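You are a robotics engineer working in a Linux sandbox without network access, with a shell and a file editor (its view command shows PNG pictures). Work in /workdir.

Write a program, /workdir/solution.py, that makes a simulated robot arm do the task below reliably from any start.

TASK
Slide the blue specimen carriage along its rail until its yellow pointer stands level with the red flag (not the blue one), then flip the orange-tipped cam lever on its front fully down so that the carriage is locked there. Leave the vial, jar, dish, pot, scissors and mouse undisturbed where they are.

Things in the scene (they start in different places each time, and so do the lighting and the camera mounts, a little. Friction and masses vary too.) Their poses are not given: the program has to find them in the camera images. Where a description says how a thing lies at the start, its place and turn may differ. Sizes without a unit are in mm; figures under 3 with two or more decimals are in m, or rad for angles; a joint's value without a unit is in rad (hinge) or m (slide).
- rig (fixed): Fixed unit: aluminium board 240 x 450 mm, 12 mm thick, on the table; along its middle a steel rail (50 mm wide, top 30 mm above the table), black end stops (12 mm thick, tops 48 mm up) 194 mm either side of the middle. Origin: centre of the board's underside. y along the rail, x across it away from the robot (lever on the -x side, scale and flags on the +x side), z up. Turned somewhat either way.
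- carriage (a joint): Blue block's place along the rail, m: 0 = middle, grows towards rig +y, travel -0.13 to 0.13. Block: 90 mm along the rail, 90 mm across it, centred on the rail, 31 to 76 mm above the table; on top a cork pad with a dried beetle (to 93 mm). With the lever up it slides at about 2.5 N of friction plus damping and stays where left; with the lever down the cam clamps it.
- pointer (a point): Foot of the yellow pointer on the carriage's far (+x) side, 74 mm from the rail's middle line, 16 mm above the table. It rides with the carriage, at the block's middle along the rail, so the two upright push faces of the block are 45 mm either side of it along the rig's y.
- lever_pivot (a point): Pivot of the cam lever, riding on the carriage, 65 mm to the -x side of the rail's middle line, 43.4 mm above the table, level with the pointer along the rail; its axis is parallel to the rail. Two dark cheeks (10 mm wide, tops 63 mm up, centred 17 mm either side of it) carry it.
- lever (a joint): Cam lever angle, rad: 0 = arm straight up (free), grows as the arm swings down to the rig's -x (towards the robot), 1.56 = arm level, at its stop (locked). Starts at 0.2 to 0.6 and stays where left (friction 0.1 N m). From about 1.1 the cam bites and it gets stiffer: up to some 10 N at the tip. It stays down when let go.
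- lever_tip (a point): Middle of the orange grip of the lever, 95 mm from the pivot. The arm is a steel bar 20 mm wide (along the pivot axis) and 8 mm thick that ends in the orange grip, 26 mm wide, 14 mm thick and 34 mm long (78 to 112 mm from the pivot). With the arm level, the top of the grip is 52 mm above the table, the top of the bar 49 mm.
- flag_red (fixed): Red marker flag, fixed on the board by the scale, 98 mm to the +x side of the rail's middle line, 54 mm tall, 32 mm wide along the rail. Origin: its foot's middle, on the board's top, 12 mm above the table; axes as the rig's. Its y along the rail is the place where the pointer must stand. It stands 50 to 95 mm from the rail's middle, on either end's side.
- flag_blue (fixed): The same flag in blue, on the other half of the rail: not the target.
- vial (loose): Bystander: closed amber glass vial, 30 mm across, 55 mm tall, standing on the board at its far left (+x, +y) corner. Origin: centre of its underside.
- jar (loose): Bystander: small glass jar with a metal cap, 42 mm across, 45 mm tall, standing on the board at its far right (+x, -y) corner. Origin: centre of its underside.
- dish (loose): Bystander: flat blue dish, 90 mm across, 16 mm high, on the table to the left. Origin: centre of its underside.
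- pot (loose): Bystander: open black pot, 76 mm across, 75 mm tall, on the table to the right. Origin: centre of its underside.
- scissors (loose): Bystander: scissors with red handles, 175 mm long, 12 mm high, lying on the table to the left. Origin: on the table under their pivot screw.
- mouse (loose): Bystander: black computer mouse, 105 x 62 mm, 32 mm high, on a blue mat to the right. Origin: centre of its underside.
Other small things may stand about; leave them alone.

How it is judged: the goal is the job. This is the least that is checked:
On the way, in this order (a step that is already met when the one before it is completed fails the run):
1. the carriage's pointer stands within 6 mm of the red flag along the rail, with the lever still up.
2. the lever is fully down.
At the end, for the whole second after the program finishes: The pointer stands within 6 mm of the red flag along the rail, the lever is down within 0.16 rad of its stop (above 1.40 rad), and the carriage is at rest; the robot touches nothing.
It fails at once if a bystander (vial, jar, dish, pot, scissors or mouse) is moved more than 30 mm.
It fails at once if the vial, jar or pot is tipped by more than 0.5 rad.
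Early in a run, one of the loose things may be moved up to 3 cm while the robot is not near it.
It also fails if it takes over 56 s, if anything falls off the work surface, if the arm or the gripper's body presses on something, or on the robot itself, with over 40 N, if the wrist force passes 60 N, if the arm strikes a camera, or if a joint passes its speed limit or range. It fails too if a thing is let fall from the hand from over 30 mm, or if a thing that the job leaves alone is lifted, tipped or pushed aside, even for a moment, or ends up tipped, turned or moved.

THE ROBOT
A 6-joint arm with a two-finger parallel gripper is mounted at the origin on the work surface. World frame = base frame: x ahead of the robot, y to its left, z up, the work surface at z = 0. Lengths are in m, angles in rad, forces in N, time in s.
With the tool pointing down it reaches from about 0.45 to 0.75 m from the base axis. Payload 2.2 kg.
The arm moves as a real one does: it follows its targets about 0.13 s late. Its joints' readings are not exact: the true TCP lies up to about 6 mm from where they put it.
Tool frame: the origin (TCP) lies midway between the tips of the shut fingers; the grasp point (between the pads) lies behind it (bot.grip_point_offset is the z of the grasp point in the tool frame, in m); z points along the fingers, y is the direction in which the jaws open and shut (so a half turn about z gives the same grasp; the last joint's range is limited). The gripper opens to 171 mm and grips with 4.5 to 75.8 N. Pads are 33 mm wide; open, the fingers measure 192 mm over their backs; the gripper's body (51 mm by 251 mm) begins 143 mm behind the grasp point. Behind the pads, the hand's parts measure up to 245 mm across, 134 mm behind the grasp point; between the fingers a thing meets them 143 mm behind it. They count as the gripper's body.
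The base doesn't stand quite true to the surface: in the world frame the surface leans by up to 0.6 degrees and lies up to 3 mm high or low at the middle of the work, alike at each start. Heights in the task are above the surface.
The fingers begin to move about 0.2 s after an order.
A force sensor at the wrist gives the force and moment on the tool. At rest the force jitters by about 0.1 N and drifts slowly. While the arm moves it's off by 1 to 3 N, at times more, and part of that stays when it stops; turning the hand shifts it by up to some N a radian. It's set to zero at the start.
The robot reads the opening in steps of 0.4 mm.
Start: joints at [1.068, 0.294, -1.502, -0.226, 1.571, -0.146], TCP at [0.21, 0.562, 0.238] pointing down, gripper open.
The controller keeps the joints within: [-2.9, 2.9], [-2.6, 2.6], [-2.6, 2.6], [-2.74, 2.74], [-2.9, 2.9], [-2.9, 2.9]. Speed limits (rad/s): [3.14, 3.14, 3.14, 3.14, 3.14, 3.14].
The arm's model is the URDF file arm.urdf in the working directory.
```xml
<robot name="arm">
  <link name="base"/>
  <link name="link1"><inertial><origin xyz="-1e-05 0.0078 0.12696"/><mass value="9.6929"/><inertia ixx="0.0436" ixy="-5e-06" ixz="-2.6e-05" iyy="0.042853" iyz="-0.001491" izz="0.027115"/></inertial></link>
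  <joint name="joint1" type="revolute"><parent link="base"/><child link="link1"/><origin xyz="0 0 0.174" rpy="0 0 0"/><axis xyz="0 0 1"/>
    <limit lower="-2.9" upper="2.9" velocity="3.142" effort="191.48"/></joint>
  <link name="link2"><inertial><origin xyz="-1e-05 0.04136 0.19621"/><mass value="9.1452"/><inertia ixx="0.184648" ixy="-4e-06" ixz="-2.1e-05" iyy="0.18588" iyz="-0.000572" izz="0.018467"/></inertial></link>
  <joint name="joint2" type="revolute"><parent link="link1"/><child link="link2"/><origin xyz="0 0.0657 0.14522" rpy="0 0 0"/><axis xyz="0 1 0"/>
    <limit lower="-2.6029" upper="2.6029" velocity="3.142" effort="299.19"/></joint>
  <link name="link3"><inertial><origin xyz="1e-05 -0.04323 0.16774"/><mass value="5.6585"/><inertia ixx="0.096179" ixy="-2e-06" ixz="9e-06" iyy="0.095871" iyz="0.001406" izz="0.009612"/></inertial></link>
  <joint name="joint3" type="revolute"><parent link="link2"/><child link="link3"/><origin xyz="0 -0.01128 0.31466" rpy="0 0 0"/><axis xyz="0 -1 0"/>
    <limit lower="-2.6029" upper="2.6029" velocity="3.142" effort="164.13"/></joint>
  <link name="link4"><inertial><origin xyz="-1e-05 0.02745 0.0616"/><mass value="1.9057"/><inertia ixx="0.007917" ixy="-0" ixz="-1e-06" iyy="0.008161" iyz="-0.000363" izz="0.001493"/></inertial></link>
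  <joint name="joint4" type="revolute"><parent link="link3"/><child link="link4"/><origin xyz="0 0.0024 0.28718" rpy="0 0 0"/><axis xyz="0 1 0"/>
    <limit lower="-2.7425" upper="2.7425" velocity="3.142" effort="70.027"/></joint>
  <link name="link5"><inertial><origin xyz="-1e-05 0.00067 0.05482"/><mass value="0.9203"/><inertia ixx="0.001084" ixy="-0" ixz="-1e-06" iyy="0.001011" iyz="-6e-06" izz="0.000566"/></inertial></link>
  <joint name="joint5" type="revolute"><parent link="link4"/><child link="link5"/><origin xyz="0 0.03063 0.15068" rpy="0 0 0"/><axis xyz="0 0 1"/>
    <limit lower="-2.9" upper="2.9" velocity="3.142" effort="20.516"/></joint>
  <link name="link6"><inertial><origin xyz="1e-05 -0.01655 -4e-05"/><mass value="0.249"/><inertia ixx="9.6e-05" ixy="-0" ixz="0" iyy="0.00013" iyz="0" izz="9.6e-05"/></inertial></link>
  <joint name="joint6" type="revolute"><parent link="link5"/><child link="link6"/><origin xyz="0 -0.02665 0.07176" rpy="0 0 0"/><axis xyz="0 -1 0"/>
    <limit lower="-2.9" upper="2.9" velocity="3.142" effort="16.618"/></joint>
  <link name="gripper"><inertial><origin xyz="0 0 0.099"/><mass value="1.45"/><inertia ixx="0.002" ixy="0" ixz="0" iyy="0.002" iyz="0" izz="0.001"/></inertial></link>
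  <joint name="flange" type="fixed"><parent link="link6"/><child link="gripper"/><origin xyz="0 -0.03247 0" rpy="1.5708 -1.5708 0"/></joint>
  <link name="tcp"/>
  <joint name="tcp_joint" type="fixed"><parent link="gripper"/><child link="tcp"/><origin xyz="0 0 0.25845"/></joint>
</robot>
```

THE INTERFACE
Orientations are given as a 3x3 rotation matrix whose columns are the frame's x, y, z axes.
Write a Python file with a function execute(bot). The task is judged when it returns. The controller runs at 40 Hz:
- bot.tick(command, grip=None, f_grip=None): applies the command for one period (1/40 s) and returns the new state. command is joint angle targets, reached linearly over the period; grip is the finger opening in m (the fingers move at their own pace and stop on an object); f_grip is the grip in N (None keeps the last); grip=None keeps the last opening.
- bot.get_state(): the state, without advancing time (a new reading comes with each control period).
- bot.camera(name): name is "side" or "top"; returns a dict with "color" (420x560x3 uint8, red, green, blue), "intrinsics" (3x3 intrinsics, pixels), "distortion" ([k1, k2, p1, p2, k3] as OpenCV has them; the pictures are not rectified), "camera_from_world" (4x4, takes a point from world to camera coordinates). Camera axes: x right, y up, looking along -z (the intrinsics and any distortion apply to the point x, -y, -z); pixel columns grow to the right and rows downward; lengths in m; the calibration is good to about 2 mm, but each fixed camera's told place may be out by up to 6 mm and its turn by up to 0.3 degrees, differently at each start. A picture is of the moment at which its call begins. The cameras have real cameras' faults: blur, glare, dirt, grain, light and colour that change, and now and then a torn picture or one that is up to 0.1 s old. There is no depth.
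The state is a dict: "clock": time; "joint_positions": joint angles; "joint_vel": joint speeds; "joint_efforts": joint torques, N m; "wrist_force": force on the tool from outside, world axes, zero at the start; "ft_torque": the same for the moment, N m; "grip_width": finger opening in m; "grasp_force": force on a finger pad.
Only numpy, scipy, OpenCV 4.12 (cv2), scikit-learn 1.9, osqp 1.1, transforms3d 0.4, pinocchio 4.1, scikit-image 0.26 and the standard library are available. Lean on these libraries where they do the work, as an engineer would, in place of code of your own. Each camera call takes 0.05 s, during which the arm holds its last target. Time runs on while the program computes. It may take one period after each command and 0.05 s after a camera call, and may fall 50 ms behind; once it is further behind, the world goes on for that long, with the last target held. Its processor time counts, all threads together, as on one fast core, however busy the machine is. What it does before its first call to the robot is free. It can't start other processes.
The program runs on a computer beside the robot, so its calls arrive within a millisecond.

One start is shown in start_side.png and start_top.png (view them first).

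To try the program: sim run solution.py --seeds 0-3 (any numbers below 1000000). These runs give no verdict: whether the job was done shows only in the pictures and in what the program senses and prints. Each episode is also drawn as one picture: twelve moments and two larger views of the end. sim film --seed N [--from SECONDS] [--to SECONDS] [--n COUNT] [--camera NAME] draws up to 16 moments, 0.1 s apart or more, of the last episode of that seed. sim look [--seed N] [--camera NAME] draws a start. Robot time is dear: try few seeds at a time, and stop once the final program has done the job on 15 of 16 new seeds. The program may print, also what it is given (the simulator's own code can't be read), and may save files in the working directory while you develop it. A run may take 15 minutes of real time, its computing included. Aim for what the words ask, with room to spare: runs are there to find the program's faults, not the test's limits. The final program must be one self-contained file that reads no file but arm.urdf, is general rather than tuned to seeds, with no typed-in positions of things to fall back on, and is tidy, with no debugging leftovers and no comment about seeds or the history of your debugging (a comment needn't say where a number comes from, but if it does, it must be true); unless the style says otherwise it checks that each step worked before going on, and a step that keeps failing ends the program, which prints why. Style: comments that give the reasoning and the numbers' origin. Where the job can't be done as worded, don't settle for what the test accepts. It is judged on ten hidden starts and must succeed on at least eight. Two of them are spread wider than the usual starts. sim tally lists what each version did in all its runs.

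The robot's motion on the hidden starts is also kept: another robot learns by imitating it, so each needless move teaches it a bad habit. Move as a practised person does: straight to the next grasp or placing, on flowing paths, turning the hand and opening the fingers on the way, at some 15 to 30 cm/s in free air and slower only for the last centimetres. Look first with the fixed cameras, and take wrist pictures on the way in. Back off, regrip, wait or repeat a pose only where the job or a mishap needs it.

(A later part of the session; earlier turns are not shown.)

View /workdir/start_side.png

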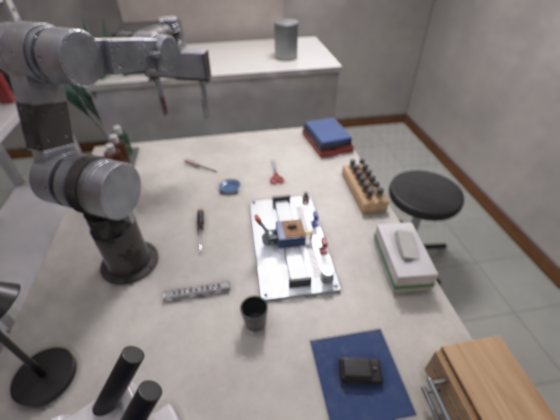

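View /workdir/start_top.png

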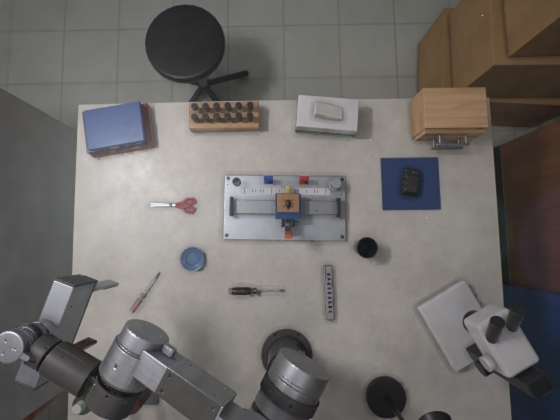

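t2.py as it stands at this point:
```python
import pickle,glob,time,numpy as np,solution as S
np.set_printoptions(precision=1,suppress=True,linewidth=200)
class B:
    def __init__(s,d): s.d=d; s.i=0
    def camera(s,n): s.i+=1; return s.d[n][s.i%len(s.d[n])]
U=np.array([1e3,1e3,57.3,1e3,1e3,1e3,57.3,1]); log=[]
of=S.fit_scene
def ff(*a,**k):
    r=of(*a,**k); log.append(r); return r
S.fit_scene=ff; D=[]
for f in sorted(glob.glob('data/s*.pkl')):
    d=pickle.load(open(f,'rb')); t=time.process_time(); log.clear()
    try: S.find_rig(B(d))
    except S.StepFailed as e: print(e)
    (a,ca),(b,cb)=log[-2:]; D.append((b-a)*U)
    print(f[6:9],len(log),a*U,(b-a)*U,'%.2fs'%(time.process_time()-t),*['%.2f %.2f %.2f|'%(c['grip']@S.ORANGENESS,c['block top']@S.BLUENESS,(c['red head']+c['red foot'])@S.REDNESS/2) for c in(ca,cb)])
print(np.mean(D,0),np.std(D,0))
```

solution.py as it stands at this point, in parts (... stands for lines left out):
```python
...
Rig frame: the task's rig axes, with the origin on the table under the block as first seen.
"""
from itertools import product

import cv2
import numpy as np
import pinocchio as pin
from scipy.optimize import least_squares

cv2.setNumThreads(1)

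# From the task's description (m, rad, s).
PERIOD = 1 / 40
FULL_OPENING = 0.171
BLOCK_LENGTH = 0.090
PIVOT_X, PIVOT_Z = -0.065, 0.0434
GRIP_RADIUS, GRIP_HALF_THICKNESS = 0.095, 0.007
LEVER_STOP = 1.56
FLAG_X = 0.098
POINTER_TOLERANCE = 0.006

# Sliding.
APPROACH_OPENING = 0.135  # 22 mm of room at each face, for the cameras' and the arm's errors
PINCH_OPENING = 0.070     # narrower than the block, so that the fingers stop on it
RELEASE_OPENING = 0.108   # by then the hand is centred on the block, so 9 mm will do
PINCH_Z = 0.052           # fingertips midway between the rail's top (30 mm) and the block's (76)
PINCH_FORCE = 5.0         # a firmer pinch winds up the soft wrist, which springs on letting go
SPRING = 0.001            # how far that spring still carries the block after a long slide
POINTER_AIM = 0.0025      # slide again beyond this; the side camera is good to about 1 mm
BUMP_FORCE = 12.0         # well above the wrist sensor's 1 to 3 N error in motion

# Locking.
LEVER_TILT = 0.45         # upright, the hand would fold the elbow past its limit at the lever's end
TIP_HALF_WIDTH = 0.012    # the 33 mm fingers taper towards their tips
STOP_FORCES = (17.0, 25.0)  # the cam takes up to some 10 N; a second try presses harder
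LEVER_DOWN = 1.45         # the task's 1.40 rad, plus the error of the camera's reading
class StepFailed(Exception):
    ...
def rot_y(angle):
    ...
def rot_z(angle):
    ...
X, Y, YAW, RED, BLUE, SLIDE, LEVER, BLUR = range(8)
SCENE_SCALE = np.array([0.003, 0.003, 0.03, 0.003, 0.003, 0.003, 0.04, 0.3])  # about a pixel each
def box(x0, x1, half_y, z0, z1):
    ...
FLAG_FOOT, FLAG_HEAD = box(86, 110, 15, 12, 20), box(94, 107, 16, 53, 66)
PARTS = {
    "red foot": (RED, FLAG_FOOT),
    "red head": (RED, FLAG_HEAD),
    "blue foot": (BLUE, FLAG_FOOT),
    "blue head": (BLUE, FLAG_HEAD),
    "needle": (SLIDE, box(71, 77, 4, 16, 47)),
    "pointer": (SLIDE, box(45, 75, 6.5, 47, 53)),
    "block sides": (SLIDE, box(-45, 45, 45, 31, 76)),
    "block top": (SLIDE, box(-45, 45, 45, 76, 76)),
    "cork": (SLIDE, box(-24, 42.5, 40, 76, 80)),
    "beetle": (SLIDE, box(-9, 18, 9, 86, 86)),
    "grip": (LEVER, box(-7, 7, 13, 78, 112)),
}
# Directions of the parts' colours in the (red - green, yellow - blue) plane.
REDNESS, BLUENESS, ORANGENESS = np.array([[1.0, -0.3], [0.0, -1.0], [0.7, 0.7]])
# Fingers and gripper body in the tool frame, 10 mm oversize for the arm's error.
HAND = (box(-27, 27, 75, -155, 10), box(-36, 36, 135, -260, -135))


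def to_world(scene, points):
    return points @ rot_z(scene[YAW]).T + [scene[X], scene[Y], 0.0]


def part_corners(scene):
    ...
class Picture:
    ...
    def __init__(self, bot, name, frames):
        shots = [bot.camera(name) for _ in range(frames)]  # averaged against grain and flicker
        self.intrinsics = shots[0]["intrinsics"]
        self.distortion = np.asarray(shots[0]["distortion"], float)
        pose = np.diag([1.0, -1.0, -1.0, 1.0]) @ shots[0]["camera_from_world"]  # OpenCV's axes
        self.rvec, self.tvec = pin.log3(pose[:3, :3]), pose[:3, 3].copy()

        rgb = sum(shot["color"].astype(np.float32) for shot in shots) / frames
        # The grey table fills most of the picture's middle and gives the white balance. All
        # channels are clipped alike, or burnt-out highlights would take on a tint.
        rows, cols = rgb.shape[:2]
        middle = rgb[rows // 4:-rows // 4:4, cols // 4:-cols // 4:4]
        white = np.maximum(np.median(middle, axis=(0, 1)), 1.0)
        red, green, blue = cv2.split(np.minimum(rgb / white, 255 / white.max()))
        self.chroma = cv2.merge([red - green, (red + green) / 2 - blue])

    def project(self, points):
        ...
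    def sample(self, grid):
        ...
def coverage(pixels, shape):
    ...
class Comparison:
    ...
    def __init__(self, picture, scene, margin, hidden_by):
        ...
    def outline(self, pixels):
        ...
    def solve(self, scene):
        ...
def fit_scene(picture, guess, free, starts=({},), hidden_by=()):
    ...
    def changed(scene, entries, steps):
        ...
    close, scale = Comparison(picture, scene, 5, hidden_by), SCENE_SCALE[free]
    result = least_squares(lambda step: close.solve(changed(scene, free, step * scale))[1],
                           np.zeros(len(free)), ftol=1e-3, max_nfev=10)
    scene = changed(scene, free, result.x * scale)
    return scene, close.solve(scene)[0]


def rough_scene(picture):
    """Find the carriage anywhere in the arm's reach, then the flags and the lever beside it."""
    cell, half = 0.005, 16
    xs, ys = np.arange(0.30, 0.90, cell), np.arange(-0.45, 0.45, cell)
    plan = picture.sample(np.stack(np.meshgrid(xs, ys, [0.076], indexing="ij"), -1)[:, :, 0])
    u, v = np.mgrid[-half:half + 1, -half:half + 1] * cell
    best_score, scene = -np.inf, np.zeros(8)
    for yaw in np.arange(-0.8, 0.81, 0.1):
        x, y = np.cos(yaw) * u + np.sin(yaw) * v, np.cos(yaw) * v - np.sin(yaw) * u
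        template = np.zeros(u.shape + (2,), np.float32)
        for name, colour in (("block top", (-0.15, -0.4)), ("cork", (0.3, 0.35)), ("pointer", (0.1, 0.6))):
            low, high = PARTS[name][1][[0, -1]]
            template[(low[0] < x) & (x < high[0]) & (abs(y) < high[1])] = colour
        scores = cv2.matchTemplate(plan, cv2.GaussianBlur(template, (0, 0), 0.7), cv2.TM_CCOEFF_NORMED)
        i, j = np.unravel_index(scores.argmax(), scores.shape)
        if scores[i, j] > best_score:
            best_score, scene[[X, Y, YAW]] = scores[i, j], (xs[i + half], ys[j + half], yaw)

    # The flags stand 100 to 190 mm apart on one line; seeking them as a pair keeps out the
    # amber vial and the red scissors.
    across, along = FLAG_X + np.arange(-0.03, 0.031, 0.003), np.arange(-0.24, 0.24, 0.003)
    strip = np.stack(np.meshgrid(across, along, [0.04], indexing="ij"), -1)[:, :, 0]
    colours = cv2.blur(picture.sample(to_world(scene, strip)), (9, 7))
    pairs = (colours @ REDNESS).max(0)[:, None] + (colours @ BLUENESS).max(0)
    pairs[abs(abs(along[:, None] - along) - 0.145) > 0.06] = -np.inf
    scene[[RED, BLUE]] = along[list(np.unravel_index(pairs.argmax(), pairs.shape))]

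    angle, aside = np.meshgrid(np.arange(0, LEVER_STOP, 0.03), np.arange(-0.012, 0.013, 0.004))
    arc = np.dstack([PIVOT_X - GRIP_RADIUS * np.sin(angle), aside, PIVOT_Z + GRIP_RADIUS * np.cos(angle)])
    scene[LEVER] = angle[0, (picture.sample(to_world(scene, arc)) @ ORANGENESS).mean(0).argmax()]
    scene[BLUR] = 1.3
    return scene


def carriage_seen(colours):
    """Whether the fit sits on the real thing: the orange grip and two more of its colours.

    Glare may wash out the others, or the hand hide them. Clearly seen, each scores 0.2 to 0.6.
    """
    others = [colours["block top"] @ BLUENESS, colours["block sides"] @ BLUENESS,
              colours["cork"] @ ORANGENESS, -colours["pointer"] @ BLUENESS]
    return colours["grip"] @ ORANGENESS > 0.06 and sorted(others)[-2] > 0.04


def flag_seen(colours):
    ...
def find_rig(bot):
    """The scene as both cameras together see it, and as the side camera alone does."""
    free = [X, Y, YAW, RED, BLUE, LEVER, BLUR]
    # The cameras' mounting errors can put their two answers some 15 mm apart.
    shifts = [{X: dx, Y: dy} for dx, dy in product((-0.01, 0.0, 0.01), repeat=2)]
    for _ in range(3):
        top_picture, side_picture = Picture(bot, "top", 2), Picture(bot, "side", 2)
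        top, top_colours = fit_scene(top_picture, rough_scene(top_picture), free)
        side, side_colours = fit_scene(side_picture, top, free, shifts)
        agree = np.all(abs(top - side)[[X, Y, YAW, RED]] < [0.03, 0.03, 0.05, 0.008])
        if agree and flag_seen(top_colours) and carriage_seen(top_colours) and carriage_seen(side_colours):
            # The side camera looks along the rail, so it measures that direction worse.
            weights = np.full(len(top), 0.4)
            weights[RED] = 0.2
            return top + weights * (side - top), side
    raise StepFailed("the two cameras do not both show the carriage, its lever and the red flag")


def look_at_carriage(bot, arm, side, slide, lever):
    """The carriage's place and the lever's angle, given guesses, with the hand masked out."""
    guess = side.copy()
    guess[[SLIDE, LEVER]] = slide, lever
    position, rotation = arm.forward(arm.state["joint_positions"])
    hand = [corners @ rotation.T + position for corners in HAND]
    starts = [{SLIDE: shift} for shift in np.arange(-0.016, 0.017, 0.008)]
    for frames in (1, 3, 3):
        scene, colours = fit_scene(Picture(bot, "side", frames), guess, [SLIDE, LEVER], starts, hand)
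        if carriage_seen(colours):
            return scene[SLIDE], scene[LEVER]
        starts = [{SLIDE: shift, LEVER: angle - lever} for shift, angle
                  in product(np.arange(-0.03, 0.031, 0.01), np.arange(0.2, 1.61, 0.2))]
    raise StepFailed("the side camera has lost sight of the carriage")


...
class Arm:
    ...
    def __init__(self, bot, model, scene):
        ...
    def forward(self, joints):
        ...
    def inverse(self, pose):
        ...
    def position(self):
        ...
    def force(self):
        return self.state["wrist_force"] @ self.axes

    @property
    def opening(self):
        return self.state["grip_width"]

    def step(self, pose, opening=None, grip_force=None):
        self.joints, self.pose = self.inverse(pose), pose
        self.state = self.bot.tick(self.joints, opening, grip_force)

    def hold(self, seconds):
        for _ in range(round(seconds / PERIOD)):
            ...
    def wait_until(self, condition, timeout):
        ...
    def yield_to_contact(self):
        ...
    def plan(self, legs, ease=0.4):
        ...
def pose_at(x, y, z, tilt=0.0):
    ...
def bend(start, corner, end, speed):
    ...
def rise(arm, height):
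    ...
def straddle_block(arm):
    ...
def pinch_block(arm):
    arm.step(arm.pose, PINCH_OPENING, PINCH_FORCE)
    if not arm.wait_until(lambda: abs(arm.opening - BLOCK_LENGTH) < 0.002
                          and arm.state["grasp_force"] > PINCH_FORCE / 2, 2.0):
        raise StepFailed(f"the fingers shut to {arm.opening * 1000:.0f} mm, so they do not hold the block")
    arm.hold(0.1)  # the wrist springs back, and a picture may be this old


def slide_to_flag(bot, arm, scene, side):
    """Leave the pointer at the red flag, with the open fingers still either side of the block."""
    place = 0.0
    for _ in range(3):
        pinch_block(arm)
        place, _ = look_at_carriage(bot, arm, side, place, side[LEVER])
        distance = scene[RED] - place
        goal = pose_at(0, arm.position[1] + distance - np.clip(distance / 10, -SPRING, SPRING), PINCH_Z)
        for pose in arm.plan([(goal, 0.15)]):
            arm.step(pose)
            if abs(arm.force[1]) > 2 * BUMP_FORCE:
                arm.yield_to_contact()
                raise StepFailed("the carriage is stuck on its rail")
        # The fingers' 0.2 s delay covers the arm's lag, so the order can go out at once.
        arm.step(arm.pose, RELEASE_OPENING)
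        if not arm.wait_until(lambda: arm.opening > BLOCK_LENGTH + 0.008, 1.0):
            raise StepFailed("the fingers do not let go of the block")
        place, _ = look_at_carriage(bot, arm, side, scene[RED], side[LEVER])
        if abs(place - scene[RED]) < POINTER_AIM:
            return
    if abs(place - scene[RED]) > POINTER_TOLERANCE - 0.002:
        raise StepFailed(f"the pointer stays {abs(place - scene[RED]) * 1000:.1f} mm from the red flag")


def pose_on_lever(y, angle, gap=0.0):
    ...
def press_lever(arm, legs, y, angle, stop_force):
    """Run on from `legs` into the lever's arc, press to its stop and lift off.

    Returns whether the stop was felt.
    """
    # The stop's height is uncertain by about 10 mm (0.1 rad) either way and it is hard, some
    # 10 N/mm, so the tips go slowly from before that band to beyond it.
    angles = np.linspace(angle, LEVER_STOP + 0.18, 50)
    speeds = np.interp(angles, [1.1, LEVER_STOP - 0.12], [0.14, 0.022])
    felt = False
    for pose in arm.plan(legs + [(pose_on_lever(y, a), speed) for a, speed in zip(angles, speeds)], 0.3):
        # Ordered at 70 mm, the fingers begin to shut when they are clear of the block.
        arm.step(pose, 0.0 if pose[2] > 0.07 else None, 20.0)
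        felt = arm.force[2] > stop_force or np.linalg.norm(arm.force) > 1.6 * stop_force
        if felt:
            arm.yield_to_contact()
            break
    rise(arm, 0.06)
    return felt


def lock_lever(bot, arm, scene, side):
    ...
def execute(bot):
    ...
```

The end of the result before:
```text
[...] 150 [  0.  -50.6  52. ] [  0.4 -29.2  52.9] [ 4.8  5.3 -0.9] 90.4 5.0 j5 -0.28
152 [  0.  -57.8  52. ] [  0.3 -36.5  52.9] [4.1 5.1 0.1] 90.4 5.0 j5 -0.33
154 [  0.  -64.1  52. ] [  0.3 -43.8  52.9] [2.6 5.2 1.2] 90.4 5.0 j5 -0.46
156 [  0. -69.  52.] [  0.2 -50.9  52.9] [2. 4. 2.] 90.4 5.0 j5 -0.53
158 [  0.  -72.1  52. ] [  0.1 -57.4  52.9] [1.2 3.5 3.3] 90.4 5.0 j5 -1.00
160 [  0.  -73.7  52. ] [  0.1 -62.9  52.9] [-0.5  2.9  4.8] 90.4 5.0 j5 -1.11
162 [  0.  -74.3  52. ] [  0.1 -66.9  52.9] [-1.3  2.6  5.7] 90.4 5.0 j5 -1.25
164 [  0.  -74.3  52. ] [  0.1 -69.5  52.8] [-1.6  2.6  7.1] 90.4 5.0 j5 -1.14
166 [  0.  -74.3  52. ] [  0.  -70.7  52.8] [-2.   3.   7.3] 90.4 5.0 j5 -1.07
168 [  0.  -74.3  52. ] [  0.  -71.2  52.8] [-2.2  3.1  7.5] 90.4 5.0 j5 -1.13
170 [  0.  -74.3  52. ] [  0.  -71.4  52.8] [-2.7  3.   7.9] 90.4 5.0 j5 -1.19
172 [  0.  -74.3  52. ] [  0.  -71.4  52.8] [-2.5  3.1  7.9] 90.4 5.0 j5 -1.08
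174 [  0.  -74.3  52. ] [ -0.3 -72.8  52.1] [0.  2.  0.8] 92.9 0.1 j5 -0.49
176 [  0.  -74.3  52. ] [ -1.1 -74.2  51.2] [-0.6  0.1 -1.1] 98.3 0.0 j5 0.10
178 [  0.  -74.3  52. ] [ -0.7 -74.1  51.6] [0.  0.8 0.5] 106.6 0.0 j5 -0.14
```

```bash
cd /workdir; python3 - <<'E'
s=open('solution.py').read()
def R(a,b):
    global s
    assert s.count(a)==1,a
    s=s.replace(a,b)
R('''# Fingers and gripper body in the tool frame, 10 mm oversize for the arm's error.
HAND = (box(-27, 27, 75, -155, 10), box(-36, 36, 135, -260, -135))
''','''# A finger and the gripper's body in the tool frame, some 7 mm oversize for the arm's error.
FINGER, GRIPPER_BODY = box(-23, 23, 12, -155, 7), box(-33, 33, 130, -260, -148)
''')
R('''    position, rotation = arm.forward(arm.state["joint_positions"])
    hand = [corners @ rotation.T + position for corners in HAND]
''','''    hand = arm.hand_boxes()
''')
R('''    def step(self''','''    def hand_boxes(self):
        """World corners of boxes around the two fingers and the gripper's body."""
        position, rotation = self.forward(self.state["joint_positions"])
        aside = np.array([0.0, self.opening / 2 + 0.005, 0.0])
        return [corners @ rotation.T + position for corners in (FINGER + aside, FINGER - aside, GRIPPER_BODY)]

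    def step(self''')
open('solution.py','w').write(s)
E
cat > ev.py <<'E'
import pickle,sys,cv2,glob,numpy as np,pinocchio as pin,types
np.set_printoptions(precision=1,suppress=True,linewidth=220)
M=pin.buildModelFromUrdf('arm.urdf')
class B:
    def __init__(s,c,st=None): s.c=c; s.st=st; s.i={}
    def camera(s,n): l=s.c[n]; s.i[n]=s.i.get(n,-1)+1; return l[s.i[n]%len(l)]
    def get_state(s): return s.st
DS=[pickle.load(open(f,'rb')) for f in sorted(glob.glob('logs/d_*'))]
def run(name,reps):
    src=open('solution.py').read()
    for a,b in reps: assert a in src,a; src=src.replace(a,b)
    S=types.ModuleType('S'); exec(src,S.__dict__); out=[]
    for d in DS:
        st={n:[c for m,i,c in d['C'] if m==n and i==0] for n in('top','side')}; sc,side=S.find_rig(B(st)); top=(sc-.4*side)/.6; top[3]=(sc[3]-.2*side[3])/.8
        g=top.copy(); g[5]=sc[3]; g[6]=1.56; r,_=S.fit_scene(S.Picture(B({'top':[d['end']]}),'top',1),g,[0,1,2,3,4,6]); T=r[5]-r[3]
        r2,_=S.fit_scene(S.Picture(B({'top':[d['end']]}),'top',1),g,[5,6]); T2=r2[5]-top[3]
        kk=d['F'][:,2].argmax(); C=[(i,c) for n,i,c in d['C'] if n=='side' and i>0]; o=[]
        for (i,c),th in (([x for x in C if x[0]<kk][-1],side[6]),([x for x in C if x[0]>kk][0],1.56)):
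            b=B({'side':[c]},d['L'][i-1][1])
            try: s,a=S.look_at_carriage(b,S.Arm(b,M,sc),side,sc[3],th)
            except S.StepFailed: s=a=np.nan
            o+=[(s-sc[3]-T)*1e3]
        out.append(o+[(side[3]-top[3])*1e3,T*1e3,(T2-T)*1e3,(a-1.56)*100])
    out=np.array(out); print(name); print(np.c_[out.T,out.mean(0),out.std(0)])
if __name__=='__main__':
    run('base',[])
    run('gamma',[('np.minimum(rgb / white, 255 / white.max())','np.minimum(rgb / white, 255 / white.max())**2/2')])
    run('norm',[('self.chroma = cv2.merge([red - green, (red + green) / 2 - blue])','k=1/((red+green+blue)/3*.7+.3);self.chroma = cv2.merge([(red - green)*k, k*((red + green) / 2 - blue)])')])
E
OMP_NUM_THREADS=1 python3 ev.py
```

```text
base
[[-0.4 -0.5  1.   0.9  1.2  1.9 -1.6 -1.1  1.7  0.3  1.2]
 [-0.3 -0.1  1.2 -0.2 -0.3  2.3 -0.3 -1.4 -0.2  0.1  1. ]
 [-2.8 -0.4  0.7 -1.3 -0.4 -0.4  1.1 -1.6 -0.4 -0.6  1.1]
 [ 1.6  1.3 -0.7 -0.1 -0.5  0.2  0.1  2.6 -2.1  0.3  1.3]
 [-0.4  0.2 -0.2  0.5  0.6  0.6  0.3 -1.   0.2  0.1  0.5]
 [ 1.1 -0.7 -0.2 -9.8 -1.1 -3.2 -1.9 -3.7 -0.8 -2.2  3. ]]
gamma
[[  0.2   0.    1.8   2.6   3.2   3.1  -0.8   0.4   3.2   1.5   1.5]
 [ -0.1   0.4   1.2  -0.4   0.2   2.1  -0.7  -1.9   0.1   0.1   1.1]
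 [ -3.2  -3.2   1.3  -1.5  -0.3  -0.5  -0.9  -1.5  -0.   -1.1   1.4]
 [  1.6   2.   -1.2  -0.2  -1.   -0.4  -0.1   3.   -3.2   0.1   1.8]
 [ -0.5   0.1  -0.5   0.5   1.1   0.9   0.6  -0.9   0.7   0.2   0.7]
 [  1.1  -0.4   0.1 -11.   -1.3  -5.3  -2.2  -4.4  -3.   -2.9   3.5]]
Traceback (most recent call last):
  File "/workdir/ev.py", line 28, in <module>
    run('norm',[('self.chroma = cv2.merge([red - green, (red + green) / 2 - blue])','k=1/((red+green+blue)/3*.7+.3);self.chroma = cv2.merge([(red - green)*k, k*((red + green) / 2 - blue)])')])
    ~~~^^^^^^^^^^^^^^^^^^^^^^^^^^^^^^^^^^^^^^^^^^^^^^^^^^^^^^^^^^^^^^^^^^^^^^^^^^^^^^^^^^^^^^^^^^^^^^^^^^^^^^^^^^^^^^^^^^^^^^^^^^^^^^^^^^^^^^^^^^^^^^^^^^^^^^^^^^^^^^^^^^^^^^^^^^^^^^^^^^^^^^^^^
  File "/workdir/ev.py", line 14, in run
    st={n:[c for m,i,c in d['C'] if m==n and i==0] for n in('top','side')}; sc,side=S.find_rig(B(st)); top=(sc-.4*side)/.6; top[3]=(sc[3]-.2*side[3])/.8
                                                                                    ~~~~~~~~~~^^^^^^^
  File "<string>", line 279, in find_rig
S.StepFailed: the two cameras do not both show the carriage, its lever and the red flag
```

```bash
cd /workdir; cat > ev2.py <<'E'
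from ev import *
def starts(name,reps):
    src=open('solution.py').read()
    for a,b in reps: assert a in src,a; src=src.replace(a,b)
    S=types.ModuleType('S'); exec(src,S.__dict__); D=[]; log=[]; of=S.fit_scene
    def ff(*a,**k): r=of(*a,**k); log.append(r); return r
    S.fit_scene=ff
    for f in sorted(glob.glob('data/s*.pkl')):
        try: S.find_rig(B(pickle.load(open(f,'rb'))))
        except S.StepFailed: print(f,log[-2][0]*1e3,log[-1][0]*1e3)
        D.append((log[-1][0]-log[-2][0])*[1e3,1e3,57,1e3,1e3,1,57,1])
    print(name,np.round(np.mean(D,0),2).tolist(),np.round(np.std(D,0),2).tolist())
V={'base':[],'sqrt':[('np.minimum(rgb / white, 255 / white.max())','np.minimum(rgb / white, 255 / white.max())**.5*2')],
'norm':[('self.chroma = cv2.merge([red - green, (red + green) / 2 - blue])','k=1/((red+green+blue)/3*.7+.3);self.chroma = cv2.merge([(red - green)*k, k*((red + green) / 2 - blue)])')]}
if __name__=='__main__':
  for k,v in V.items():
    starts(k,v)
    try: run(k,v)
    except Exception as e: print(e)
E
OMP_NUM_THREADS=1 python3 ev2.py
```

```text
base [-1.08, 0.18, 0.04, -0.64, -0.9, 0.0, -0.22, 0.29] [4.96, 5.97, 0.33, 1.13, 1.14, 0.0, 0.92, 0.07]
base
[[-0.4 -0.5  1.   0.9  1.2  1.9 -1.6 -1.1  1.7  0.3  1.2]
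 [-0.3 -0.1  1.2 -0.2 -0.3  2.3 -0.3 -1.4 -0.2  0.1  1. ]
 [-2.8 -0.4  0.7 -1.3 -0.4 -0.4  1.1 -1.6 -0.4 -0.6  1.1]
 [ 1.6  1.3 -0.7 -0.1 -0.5  0.2  0.1  2.6 -2.1  0.3  1.3]
 [-0.4  0.2 -0.2  0.5  0.6  0.6  0.3 -1.   0.2  0.1  0.5]
 [ 1.1 -0.7 -0.2 -9.8 -1.1 -3.2 -1.9 -3.7 -0.8 -2.2  3. ]]
sqrt [-1.07, -0.03, 0.01, -0.43, -0.75, 0.0, -0.06, 0.31] [4.94, 5.96, 0.32, 1.27, 1.2, 0.0, 0.9, 0.08]
sqrt
[[-0.6 -0.6  1.   0.1  0.4  1.4 -2.1 -1.3  1.7  0.   1.2]
 [-0.5 -0.1  1.  -0.3 -0.4  2.7 -0.1 -0.9  0.   0.2  1. ]
 [-2.5  0.2  0.6 -1.2 -0.4 -0.1  2.4 -1.  -1.2 -0.4  1.3]
 [ 1.8  0.9 -0.5  0.1 -0.3  0.8  0.2  2.3 -1.8  0.4  1.2]
 [-0.6  0.5 -0.   0.2  0.5  0.5  0.2 -0.7  0.2  0.1  0.4]
 [ 1.9 -1.  -0.3 -9.  -1.  -2.1 -1.6 -3.   0.7 -1.7  2.9]]
data/s000.pkl [ 593.1   63.8 -241.8  -64.3   80.2    0.  1306.5 1048.1] [ 585.6   62.1 -240.9  -65.2   80.5    0.  1502.2 1531.2]
norm [-1.06, -0.11, -0.01, -0.35, -0.64, 0.0, 0.64, 0.31] [4.93, 5.95, 0.32, 1.32, 1.24, 0.0, 2.53, 0.08]
the two cameras do not both show the carriage, its lever and the red flag
```

```bash
cd /workdir; sed -i 's/p,R=arm.forward.*hand=\[x@R.T+p for x in S.HAND\]; /hand=arm.hand_boxes(); /' an4.py; python3 an4.py logs/d_541_-* logs/d_590* logs/d_556*; python3 - <<'E'
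from ev import *
import solution as S
np.set_printoptions(precision=2)
for f in sorted(glob.glob('data/s*.pkl')):
    d=pickle.load(open(f,'rb')); pic=S.Picture(B(d),'top',2)
    sc=[]; om=cv2.matchTemplate
    def mt(*a): r=om(*a); sc.append(r); return r
    cv2.matchTemplate=mt; r=S.rough_scene(pic); cv2.matchTemplate=om
    m=np.max(sc,0); i,j=np.unravel_index(m.argmax(),m.shape); b=m.max(); m[max(i-12,0):i+12,max(j-12,0):j+12]=0; k=np.unravel_index(m.argmax(),m.shape)
    a,asd=np.meshgrid(np.arange(0,1.56,.09),np.arange(-.012,.013,.004)); arc=np.dstack([-.065-.095*np.sin(a),asd,.0434+.095*np.cos(a)])
    fit=S.fit_scene(pic,r,[0,1,2,3,4,6,7])[0]
    print(f[6:9],'%.2f %.2f'%(b,m.max()),(.38+k[0]*.005,round(-.37+k[1]*.005,2)),((fit-r)*[1e3,1e3,57,1e3,1e3,1,57,1]).round(0)[:7],(pic.sample(S.to_world(r,arc))@S.ORANGENESS).mean(0) if f[6:9] in('000','011') else '')
E
```

View /workdir/z.png

```text
logs/d_541_-66.pkl flag -44.8 side -45.8
   162 6.9 0.37 {'pointer': [0.05, 0.41], 'block sides': [-0.05, -0.15], 'block top': [-0.14, -0.4], 'cork': [0.32, 0.55], 'grip': [0.26, 0.21]}
   204 -44.0 0.37 {'pointer': [0.04, 0.36], 'block sides': [-0.04, -0.11], 'block top': [-0.15, -0.43], 'cork': [0.27, 0.48], 'grip': [0.24, 0.19]}
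   361 -45.0 1.46 {'pointer': [0.05, 0.42], 'block sides': [-0.04, -0.1], 'block top': [-0.12, -0.34], 'cork': [0.21, 0.32], 'grip': [0.34, 0.26]}
logs/d_590_63.pkl flag -64.8 side -66.1
   150 2.4 0.57 {'pointer': [0.07, 0.39], 'block sides': [-0.03, -0.16], 'block top': [-0.15, -0.44], 'cork': [0.19, 0.27], 'grip': [0.28, 0.26]}
   197 -63.3 0.57 {'pointer': [0.05, 0.25], 'block sides': [-0.01, -0.13], 'block top': [-0.13, -0.42], 'cork': [0.18, 0.25], 'grip': [0.31, 0.28]}
   355 -63.7 1.52 {'pointer': [0.06, 0.36], 'block sides': [-0.03, -0.14], 'block top': [-0.11, -0.36], 'cork': [0.17, 0.24], 'grip': [0.33, 0.31]}
logs/d_556_-48.pkl flag -97.0 side -97.4
   161 -0.5 0.48 {'pointer': [0.1, 0.37], 'block sides': [-0.02, -0.07], 'block top': [-0.06, -0.19], 'cork': [0.16, 0.21], 'grip': [0.21, 0.19]}
   215 -94.9 0.48 {'pointer': [0.18, 0.35], 'block sides': [0.0, -0.06], 'block top': [-0.05, -0.19], 'cork': [0.16, 0.19], 'grip': [0.24, 0.2]}
   374 -94.5 1.53 {'pointer': [0.05, 0.18], 'block sides': [-0.01, -0.08], 'block top': [-0.08, -0.26], 'cork': [0.17, 0.22], 'grip': [0.34, 0.32]}
000 0.66 0.59 (np.float64(0.505), np.float64(0.36)) [ 3. -6.  3. -2. -1.  0.  1.] [-0.06 -0.06 -0.06 -0.06 -0.02  0.07  0.2   0.25  0.07 -0.01 -0.01 -0.01 -0.01 -0.02 -0.02 -0.02 -0.02 -0.02]
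001 0.89 0.55 (np.float64(0.815), np.float64(0.14)) [ 2. -2.  2. -2. -1.  0.  0.] 
002 0.89 0.65 (np.float64(0.54), np.float64(0.36)) [ 0.  1. -0.  1. -1.  0. -1.] 
003 0.93 0.69 (np.float64(0.55), np.float64(0.36)) [ 1.  1. -3.  5.  6.  0.  0.] 
004 0.90 0.64 (np.float64(0.5700000000000001), np.float64(0.35)) [-1. -2. -1.  2.  4.  0. -1.] 
005 0.88 0.55 (np.float64(0.8200000000000001), np.float64(0.12)) [ 1.  2. -1. -2. -2.  0. -1.] 
006 0.89 0.63 (np.float64(0.535), np.float64(0.35)) [-1. -0.  2. -4. -4.  0. -3.] 
007 0.85 0.68 (np.float64(0.38), np.float64(-0.3)) [-1. -2.  4. -5. -8.  0.  1.] 
008 0.86 0.76 (np.float64(0.385), np.float64(-0.34)) [ 0. -1.  2. -5. -2.  0. -2.] 
009 0.88 0.66 (np.float64(0.5700000000000001), np.float64(0.35)) [-2.  1. -4.  6.  4.  0. -2.] 
010 0.88 0.63 (np.float64(0.53), np.float64(0.34)) [ 2. -1.  1. -3. -2.  0.  0.] 
011 0.89 0.61 (np.float64(0.545), np.float64(0.36)) [ 2. -2.  4. -5. -4.  0.  1.] [-0.04 -0.04 -0.03 -0.03  0.03  0.17  0.22  0.18  0.05 -0.01 -0.01 -0.01 -0.01 -0.01 -0.01 -0.01 -0.01 -0.01]
012 0.89 0.55 (np.float64(0.8200000000000001), np.float64(0.13)) [ 1. -2.  2. -4. -2.  0.  0.] 
013 0.85 0.64 (np.float64(0.615), np.float64(0.36)) [ 3.  1. -1. -1. -0.  0.  2.] 
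014 0.93 0.65 (np.float64(0.54), np.float64(0.33)) [-2. -0. -1.  2.  5.  0. -1.] 
015 0.83 0.72 (np.float64(0.38), np.float64(-0.3)) [-2.  0. -1.  2.  2.  0. -2.] 
016 0.88 0.61 (np.float64(0.535), np.float64(0.36)) [ 4.  1. -4.  6.  5.  0. -0.] 
017 0.91 0.64 (np.float64(0.575), np.float64(0.36)) [ 3.  2. -4.  5.  4.  0.  0.] 
018 0.91 0.57 (np.float64(0.8200000000000001), np.float64(0.13)) [ 1. -1. -1. -0.  4.  0. -0.] 
019 0.90 0.65 (np.float64(0.5700000000000001), np.float64(0.33)) [ 3.  1. -1. -0.  2.  0. -0.]
```

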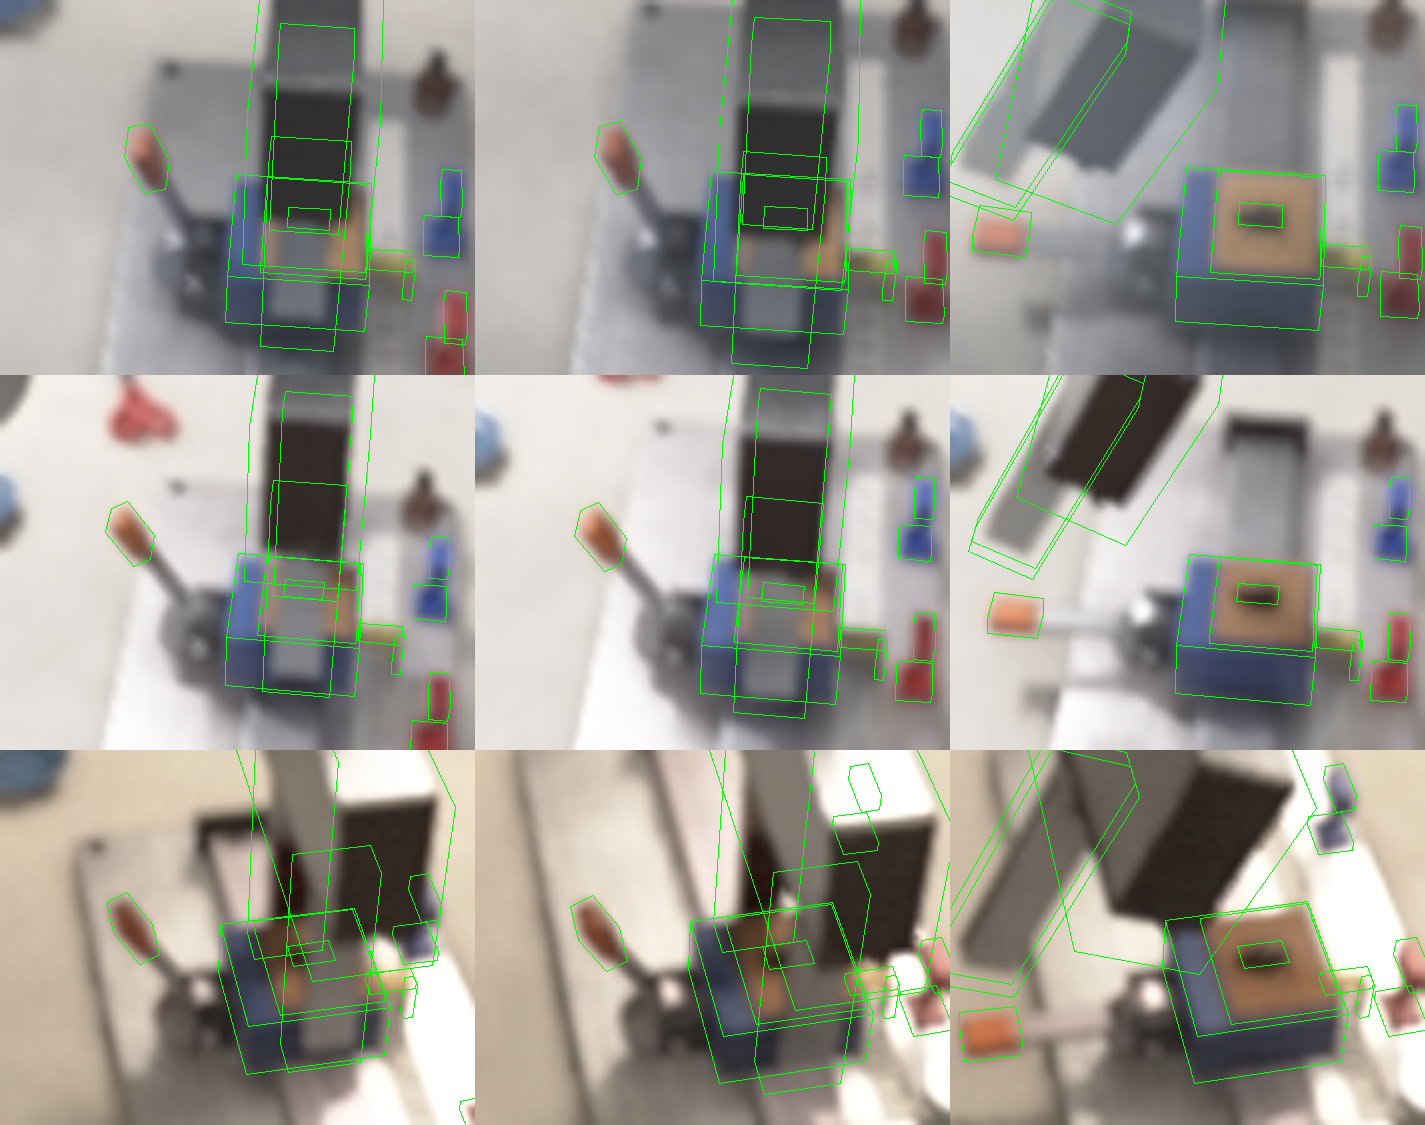

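```bash
cd /workdir; python3 - <<'E'
s=open('solution.py').read()
def R(a,b):
    global s
    assert s.count(a)==1,a
    s=s.replace(a,b)
i=s.index('def rough_scene'); j=s.index('def carriage_seen')
s=s[:i]+'''def carriage_candidates(picture, count=5):
    """(likeness, x, y, yaw) of the places in the arm's reach that look most like the block's top."""
    cell, half = 0.005, 16
    xs, ys, yaws = np.arange(0.30, 0.90, cell), np.arange(-0.45, 0.45, cell), np.arange(-0.8, 0.81, 0.1)
    plan = picture.sample(np.stack(np.meshgrid(xs, ys, [0.076], indexing="ij"), -1)[:, :, 0])
    u, v = np.mgrid[-half:half + 1, -half:half + 1] * cell
    scores = []
    for yaw in yaws:
        x, y = np.cos(yaw) * u + np.sin(yaw) * v, np.cos(yaw) * v - np.sin(yaw) * u
        template = np.zeros(u.shape + (2,), np.float32)
        for name, colour in (("block top", (-0.15, -0.4)), ("cork", (0.3, 0.35)), ("pointer", (0.1, 0.6))):
            low, high = PARTS[name][1][[0, -1]]
            template[(low[0] < x) & (x < high[0]) & (abs(y) < high[1])] = colour
        scores.append(cv2.matchTemplate(plan, cv2.GaussianBlur(template, (0, 0), 0.7), cv2.TM_CCOEFF_NORMED))
    best, turn = np.max(scores, 0), np.argmax(scores, 0)
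    return [(best[i, j], xs[i + half], ys[j + half], yaws[turn[i, j]])
            for i, j in peak_local_max(best, min_distance=10, num_peaks=count, exclude_border=False)]


def complete_scene(picture, likeness, x, y, yaw):
    """Seek the flags and the lever beside a candidate block. Returns (score, scene)."""
    scene = np.zeros(8)
    scene[[X, Y, YAW, BLUR]] = x, y, yaw, 1.3

    # The flags stand 100 to 190 mm apart on one line; seeking them as a pair keeps out the
    # amber vial and the red scissors. That line also gives the rail's turn better than the block.
    across, along = FLAG_X + np.arange(-0.042, 0.043, 0.003), np.arange(-0.24, 0.24, 0.003)
    strip = to_world(scene, np.stack(np.meshgrid(across, along, [0.04], indexing="ij"), -1)[:, :, 0])
    colours = cv2.GaussianBlur(picture.sample(strip), (0, 0), sigmaX=3, sigmaY=2)
    red, blue = colours @ REDNESS, colours @ BLUENESS
    pairs = red.max(0)[:, None] + blue.max(0)
    pairs[abs(abs(along[:, None] - along) - 0.145) > 0.06] = -np.inf
    i, j = np.unravel_index(pairs.argmax(), pairs.shape)
    flags = np.array([strip[red[:, i].argmax(), i], strip[blue[:, j].argmax(), j]]) - [x, y, 0.0]
    rail = (flags[0] - flags[1]) * np.sign(i - j)
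    scene[YAW] = np.arctan2(-rail[0], rail[1])
    scene[[RED, BLUE]] = flags @ rot_z(scene[YAW])[:, 1]

    angle, aside = np.meshgrid(np.arange(0, 1.0, 0.03), np.arange(-0.012, 0.013, 0.004))
    arc = np.dstack([PIVOT_X - GRIP_RADIUS * np.sin(angle), aside, PIVOT_Z + GRIP_RADIUS * np.cos(angle)])
    orange = (picture.sample(to_world(scene, arc)) @ ORANGENESS).mean(0)
    scene[LEVER] = angle[0, orange.argmax()]
    return likeness + 2 * min(red[:, i].max(), blue[:, j].max(), orange.max()), scene


def rough_scene(picture):
    """The candidate with most of the rig around it: under glare, the block alone can mislead."""
    scenes = [complete_scene(picture, *candidate) for candidate in carriage_candidates(picture)]
    if not scenes:
        raise StepFailed("nothing in the picture looks like the carriage")
    return max(scenes, key=lambda scored: scored[0])[1]


'''+s[j:]
R("from scipy.optimize import least_squares\n","from scipy.optimize import least_squares\nfrom skimage.feature import peak_local_max\n")
i=s.index('    for _ in range(3):\n        top_picture'); j=s.index('    raise StepFailed("the two cameras')
s=s[:i]+'''    for first, second, frames in (("top", "side", 2), ("side", "top", 4), ("top", "side", 6)):
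        pictures = {name: Picture(bot, name, frames) for name in (first, second)}
        fits = {first: fit_scene(pictures[first], rough_scene(pictures[first]), free)}
        fits[second] = fit_scene(pictures[second], fits[first][0], free, shifts)
        (top, top_colours), (side, side_colours) = fits["top"], fits["side"]
        if flag_seen(top_colours) and not flag_seen(side_colours):
            side[RED] = top[RED]
        elif flag_seen(side_colours) and not flag_seen(top_colours):
            top[RED] = side[RED]
        agree = np.all(abs(top - side)[[X, Y, YAW, RED, LEVER]] < [0.03, 0.03, 0.05, 0.008, 0.2])
        if (agree and carriage_seen(top_colours) and carriage_seen(side_colours)
                and (flag_seen(top_colours) or flag_seen(side_colours))):
            # The side camera looks along the rail, so it measures the flag's distance worse.
            weights = np.full(len(top), 0.4)
            weights[RED] = 0.2
            return top + weights * (side - top), side
'''+s[j:]
R("rise(arm, 0.06)","rise(arm, 0.08)")
R("SPRING = 0.001            # how far that spring still carries the block after a long slide\n","SLACK = 0.002\n")
R('''    arm.hold(0.1)''','''    arm.step(arm.pose, BLOCK_LENGTH + SLACK, 20.0)
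    arm.hold(0.075)''')
R("distance - np.clip(distance / 10, -SPRING, SPRING)","distance + np.sign(distance) * SLACK / 2")
R("POINTER_AIM = 0.0025 ","POINTER_AIM = 0.003  ")
open('solution.py','w').write(s)
E
OMP_NUM_THREADS=1 python3 t2.py | cut -c1-120; cat > t3.py <<'E'
from ev import *
import solution as S
for f in sorted(glob.glob('data/s*.pkl')):
    d=pickle.load(open(f,'rb')); o=[]
    for n in('top','side'):
        pic=S.Picture(B(d),n,2); c=sorted([S.complete_scene(pic,*x) for x in S.carriage_candidates(pic)],key=lambda x:-x[0]); r=c[0][1]
        fit=S.fit_scene(pic,r,[0,1,2,3,4,6,7])[0]; o+=['%.2f %.2f'%(c[0][0],c[1][0]),((fit-r)*[1e3,1e3,57,1e3,1e3,1,57,1]).round(0)[:7],'%.1f'%(fit[3]*1e3)]
    print(f[6:9],*o)
E
python3 t3.py
```

```text
000 2 [593.   64.3 -14.  -64.5  80.3   0.   35.3   1.2] [-7.5 -1.5  0.2 -1.6 -0.6  0.  -2.3  0.4] 0.55s 0.37 0.14 0.48| 
001 2 [541.7 173.1  13.  -94.6  67.6   0.   22.4   1.2] [  4.5 -15.   -0.6  -0.5  -0.1   0.   -1.1   0.4] 0.53s 0.40 0.2
002 2 [595.4  -3.8 -11.8 -67.9  80.2   0.   31.5   1.2] [-1.1  4.1 -0.2 -0.7 -0.4  0.   1.6  0.2] 0.53s 0.55 0.29 0.38| 
003 2 [556.5 -48.5   2.4 -97.   62.9   0.   27.7   1.2] [-0.1 -0.4 -0.1 -0.6 -0.3  0.  -0.7  0.2] 0.52s 0.61 0.32 0.43| 
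004 2 [614.2 -26.7 -12.1 -75.7  60.9   0.   23.1   1.2] [ 1.  -0.2  0.5 -2.6 -0.7  0.  -1.1  0.2] 0.52s 0.52 0.34 0.43| 
005 2 [575.5 121.9  -6.7  73.2 -43.8   0.   14.9   1.2] [-0.5  3.6  0.1  1.9  0.8  0.  -0.3  0.2] 0.60s 0.58 0.35 0.46| 
006 2 [543.7  44.8  -3.6  85.4 -82.3   0.   32.    1.3] [ 5.   7.3 -0.4  0.1 -2.6  0.   0.2  0.3] 0.54s 0.53 0.25 0.44| 
007 2 [574.   78.3  -7.5 -59.3 103.2   0.   30.    1.2] [-2.7  5.7 -0.2  0.3  1.5  0.  -0.7  0.3] 0.51s 0.56 0.29 0.44| 
008 2 [540.2  79.3   8.   61.  -79.9   0.   32.5   1.3] [-2.8 -5.4 -0.3 -1.6 -2.1  0.  -1.4  0.3] 0.57s 0.54 0.28 0.42| 
009 2 [527.4  81.5   7.7  77.7 -88.7   0.   15.    1.2] [-12.2   0.3   0.1   0.7  -0.2   0.   -0.9   0.3] 0.56s 0.48 0.3
010 2 [542.4 -70.7 -10.1 -44.5  63.5   0.   20.6   1.2] [-1.   9.7  0.3 -1.5 -0.6  0.   0.4  0.3] 0.54s 0.51 0.29 0.42| 
011 2 [566.6  87.8 -13.4 100.4 -58.2   0.   32.6   1.2] [ 8.2  5.3  0.   1.1 -1.9  0.  -0.3  0.4] 0.64s 0.35 0.26 0.31| 
012 2 [526.3 203.5  -9.2 -70.1  45.5   0.   14.    1.2] [-8.7  1.   0.4 -0.5 -0.5  0.   0.5  0.3] 0.55s 0.55 0.28 0.41| 
013 2 [537.7  86.5  -6.7 -45.8  98.7   0.   13.9   1.2] [-7.8 -1.3  0.7 -0.7  0.5  0.  -0.5  0.3] 0.57s 0.50 0.27 0.44| 
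014 2 [513.1 -95.2  10.3  85.5 -58.4   0.   29.6   1.2] [-0.2 -7.9  0.1 -2.8 -2.7  0.   0.3  0.2] 0.55s 0.49 0.28 0.39| 
015 2 [512.8  80.4 -12.9  64.8 -42.5   0.   11.8   1.2] [-1.2 -4.  -0.2 -0.1 -1.   0.   0.1  0.4] 0.52s 0.52 0.23 0.32| 
016 2 [569.2 -49.1  -4.3 -71.5  38.2   0.   33.9   1.2] [ 3.9  2.5  0.5 -1.4 -1.4  0.  -0.3  0.3] 0.62s 0.55 0.36 0.44| 
017 2 [577.5 -33.2  -4.   74.3 -86.3   0.   26.1   1.2] [ 3.8 -6.1  0.1  0.  -1.1  0.  -0.5  0.2] 0.59s 0.51 0.28 0.50| 
018 2 [570.8  78.7 -12.2  87.  -77.3   0.   15.2   1.2] [-0.3  9.   0.  -1.8 -2.6  0.   1.2  0.3] 0.53s 0.38 0.23 0.37| 
019 2 [608.3  -4.4 -12.5  71.9 -64.1   0.   30.7   1.2] [-1.7 -3.5 -0.3 -0.9 -1.8  0.   0.9  0.3] 0.52s 0.56 0.29 0.38| 
[-1.1  0.2  0.  -0.7 -0.9  0.  -0.2  0.3] [4.9 6.  0.3 1.1 1.1 0.  0.9 0.1]
000 1.43 0.60 [ 3. -6. -0.  5.  6.  0.  1.] -64.5 1.46 0.64 [ 1. -2.  0. 23. 31.  0.  0.] -66.0
001 1.59 0.55 [ 2. -2.  0.  0.  0.  0.  0.] -94.6 1.33 0.66 [  1.  -2.  -0. -18. -21.   0.   1.] -95.0
002 1.55 0.66 [ 0.  1. -1.  3.  1.  0. -1.] -68.0 1.11 0.64 [  4.  -0.  -3. -10.  19.   0.   3.] -69.1
003 1.45 0.67 [ 1.  1. -0. -1. -0.  0.  0.] -97.0 1.16 0.67 [  1.  -4.  -0. -10. -16.   0.  -0.] -97.5
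004 1.64 0.65 [-1. -2.  1.  0.  2.  0. -1.] -75.7 1.46 0.67 [  0.  -2.  -0. -18. -21.   0.  -0.] -78.1
005 1.58 0.63 [ 1.  2.  1. -4. -4.  0. -1.] 73.2 1.28 0.61 [ 0.  1. -1. 30. 26.  0. -1.] 75.0
006 1.61 0.66 [-1. -0.  0. -1. -1.  0. -3.] 85.7 1.36 0.63 [  4.   2.  -5.  34. -13.   0.   5.] 85.4
007 1.50 0.68 [-1. -2. -0.  2. -1.  0.  1.] -59.3 1.29 0.76 [ 1. -1. -1. 23. 31.  0.  0.] -59.0
008 1.47 0.79 [ 0. -1. -0. -1.  2.  0. -2.] 61.0 1.32 0.66 [  2.  -1.   5. -26.  12.   0.   0.] 59.2
009 1.58 0.63 [-2.  1.  0. -4. -3.  0. -2.] 77.7 1.05 0.63 [ 0.  2. -8. 34. -6.  0.  0.] 78.2
010 1.63 0.65 [ 2. -1. -0.  1.  0.  0. -0.] -44.4 1.18 0.66 [  1.  -1.  -1. -13. -19.   0.   0.] -46.1
011 1.43 0.61 [ 2. -2.  1.  1.  1.  0.  1.] 100.3 1.36 0.66 [ -0.  -2.  -2.  29. -15.   0.  -0.] 101.4
012 1.57 0.55 [ 1. -2.  1. -1.  0.  0.  0.] -70.1 1.36 0.60 [ 2. -0. -0. 16. 21.  0.  1.] -70.8
013 1.50 0.63 [ 3.  1. -1. -1. -0.  0.  2.] -45.7 1.14 0.69 [ -0.   0.  -0. -19. -23.   0.  -0.] -46.4
014 1.58 0.66 [-2. -0. -0. -0.  3.  0. -1.] 85.6 1.32 0.68 [  3.   2.   0. -18. -15.   0.   2.] 82.8
015 1.43 0.72 [-2.  0.  0. -1. -0.  0. -2.] 64.9 1.23 0.68 [  2.   1.  -0. -22. -19.   0.   2.] 64.6
016 1.63 0.63 [ 4.  1. -1.  1. -1.  0. -0.] -71.6 1.51 0.67 [ 3. -2.  1. 18. 20.  0.  1.] -72.8
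017 1.59 0.63 [ 3.  2.  0. -3. -4.  0.  0.] 74.3 1.27 0.68 [  1.   1.  -0. -24. -17.   0.  -0.] 74.2
018 1.51 0.57 [ 1. -1.  0. -2.  2.  0. -0.] 87.0 1.25 0.66 [  0.  -2.  -1. -20. -16.   0.   1.] 84.9
019 1.54 0.66 [ 3.  1.  0. -2. -0.  0. -0.] 71.9 1.34 0.75 [ 2. -3. -0. 24. 19.  0.  1.] 71.4
```

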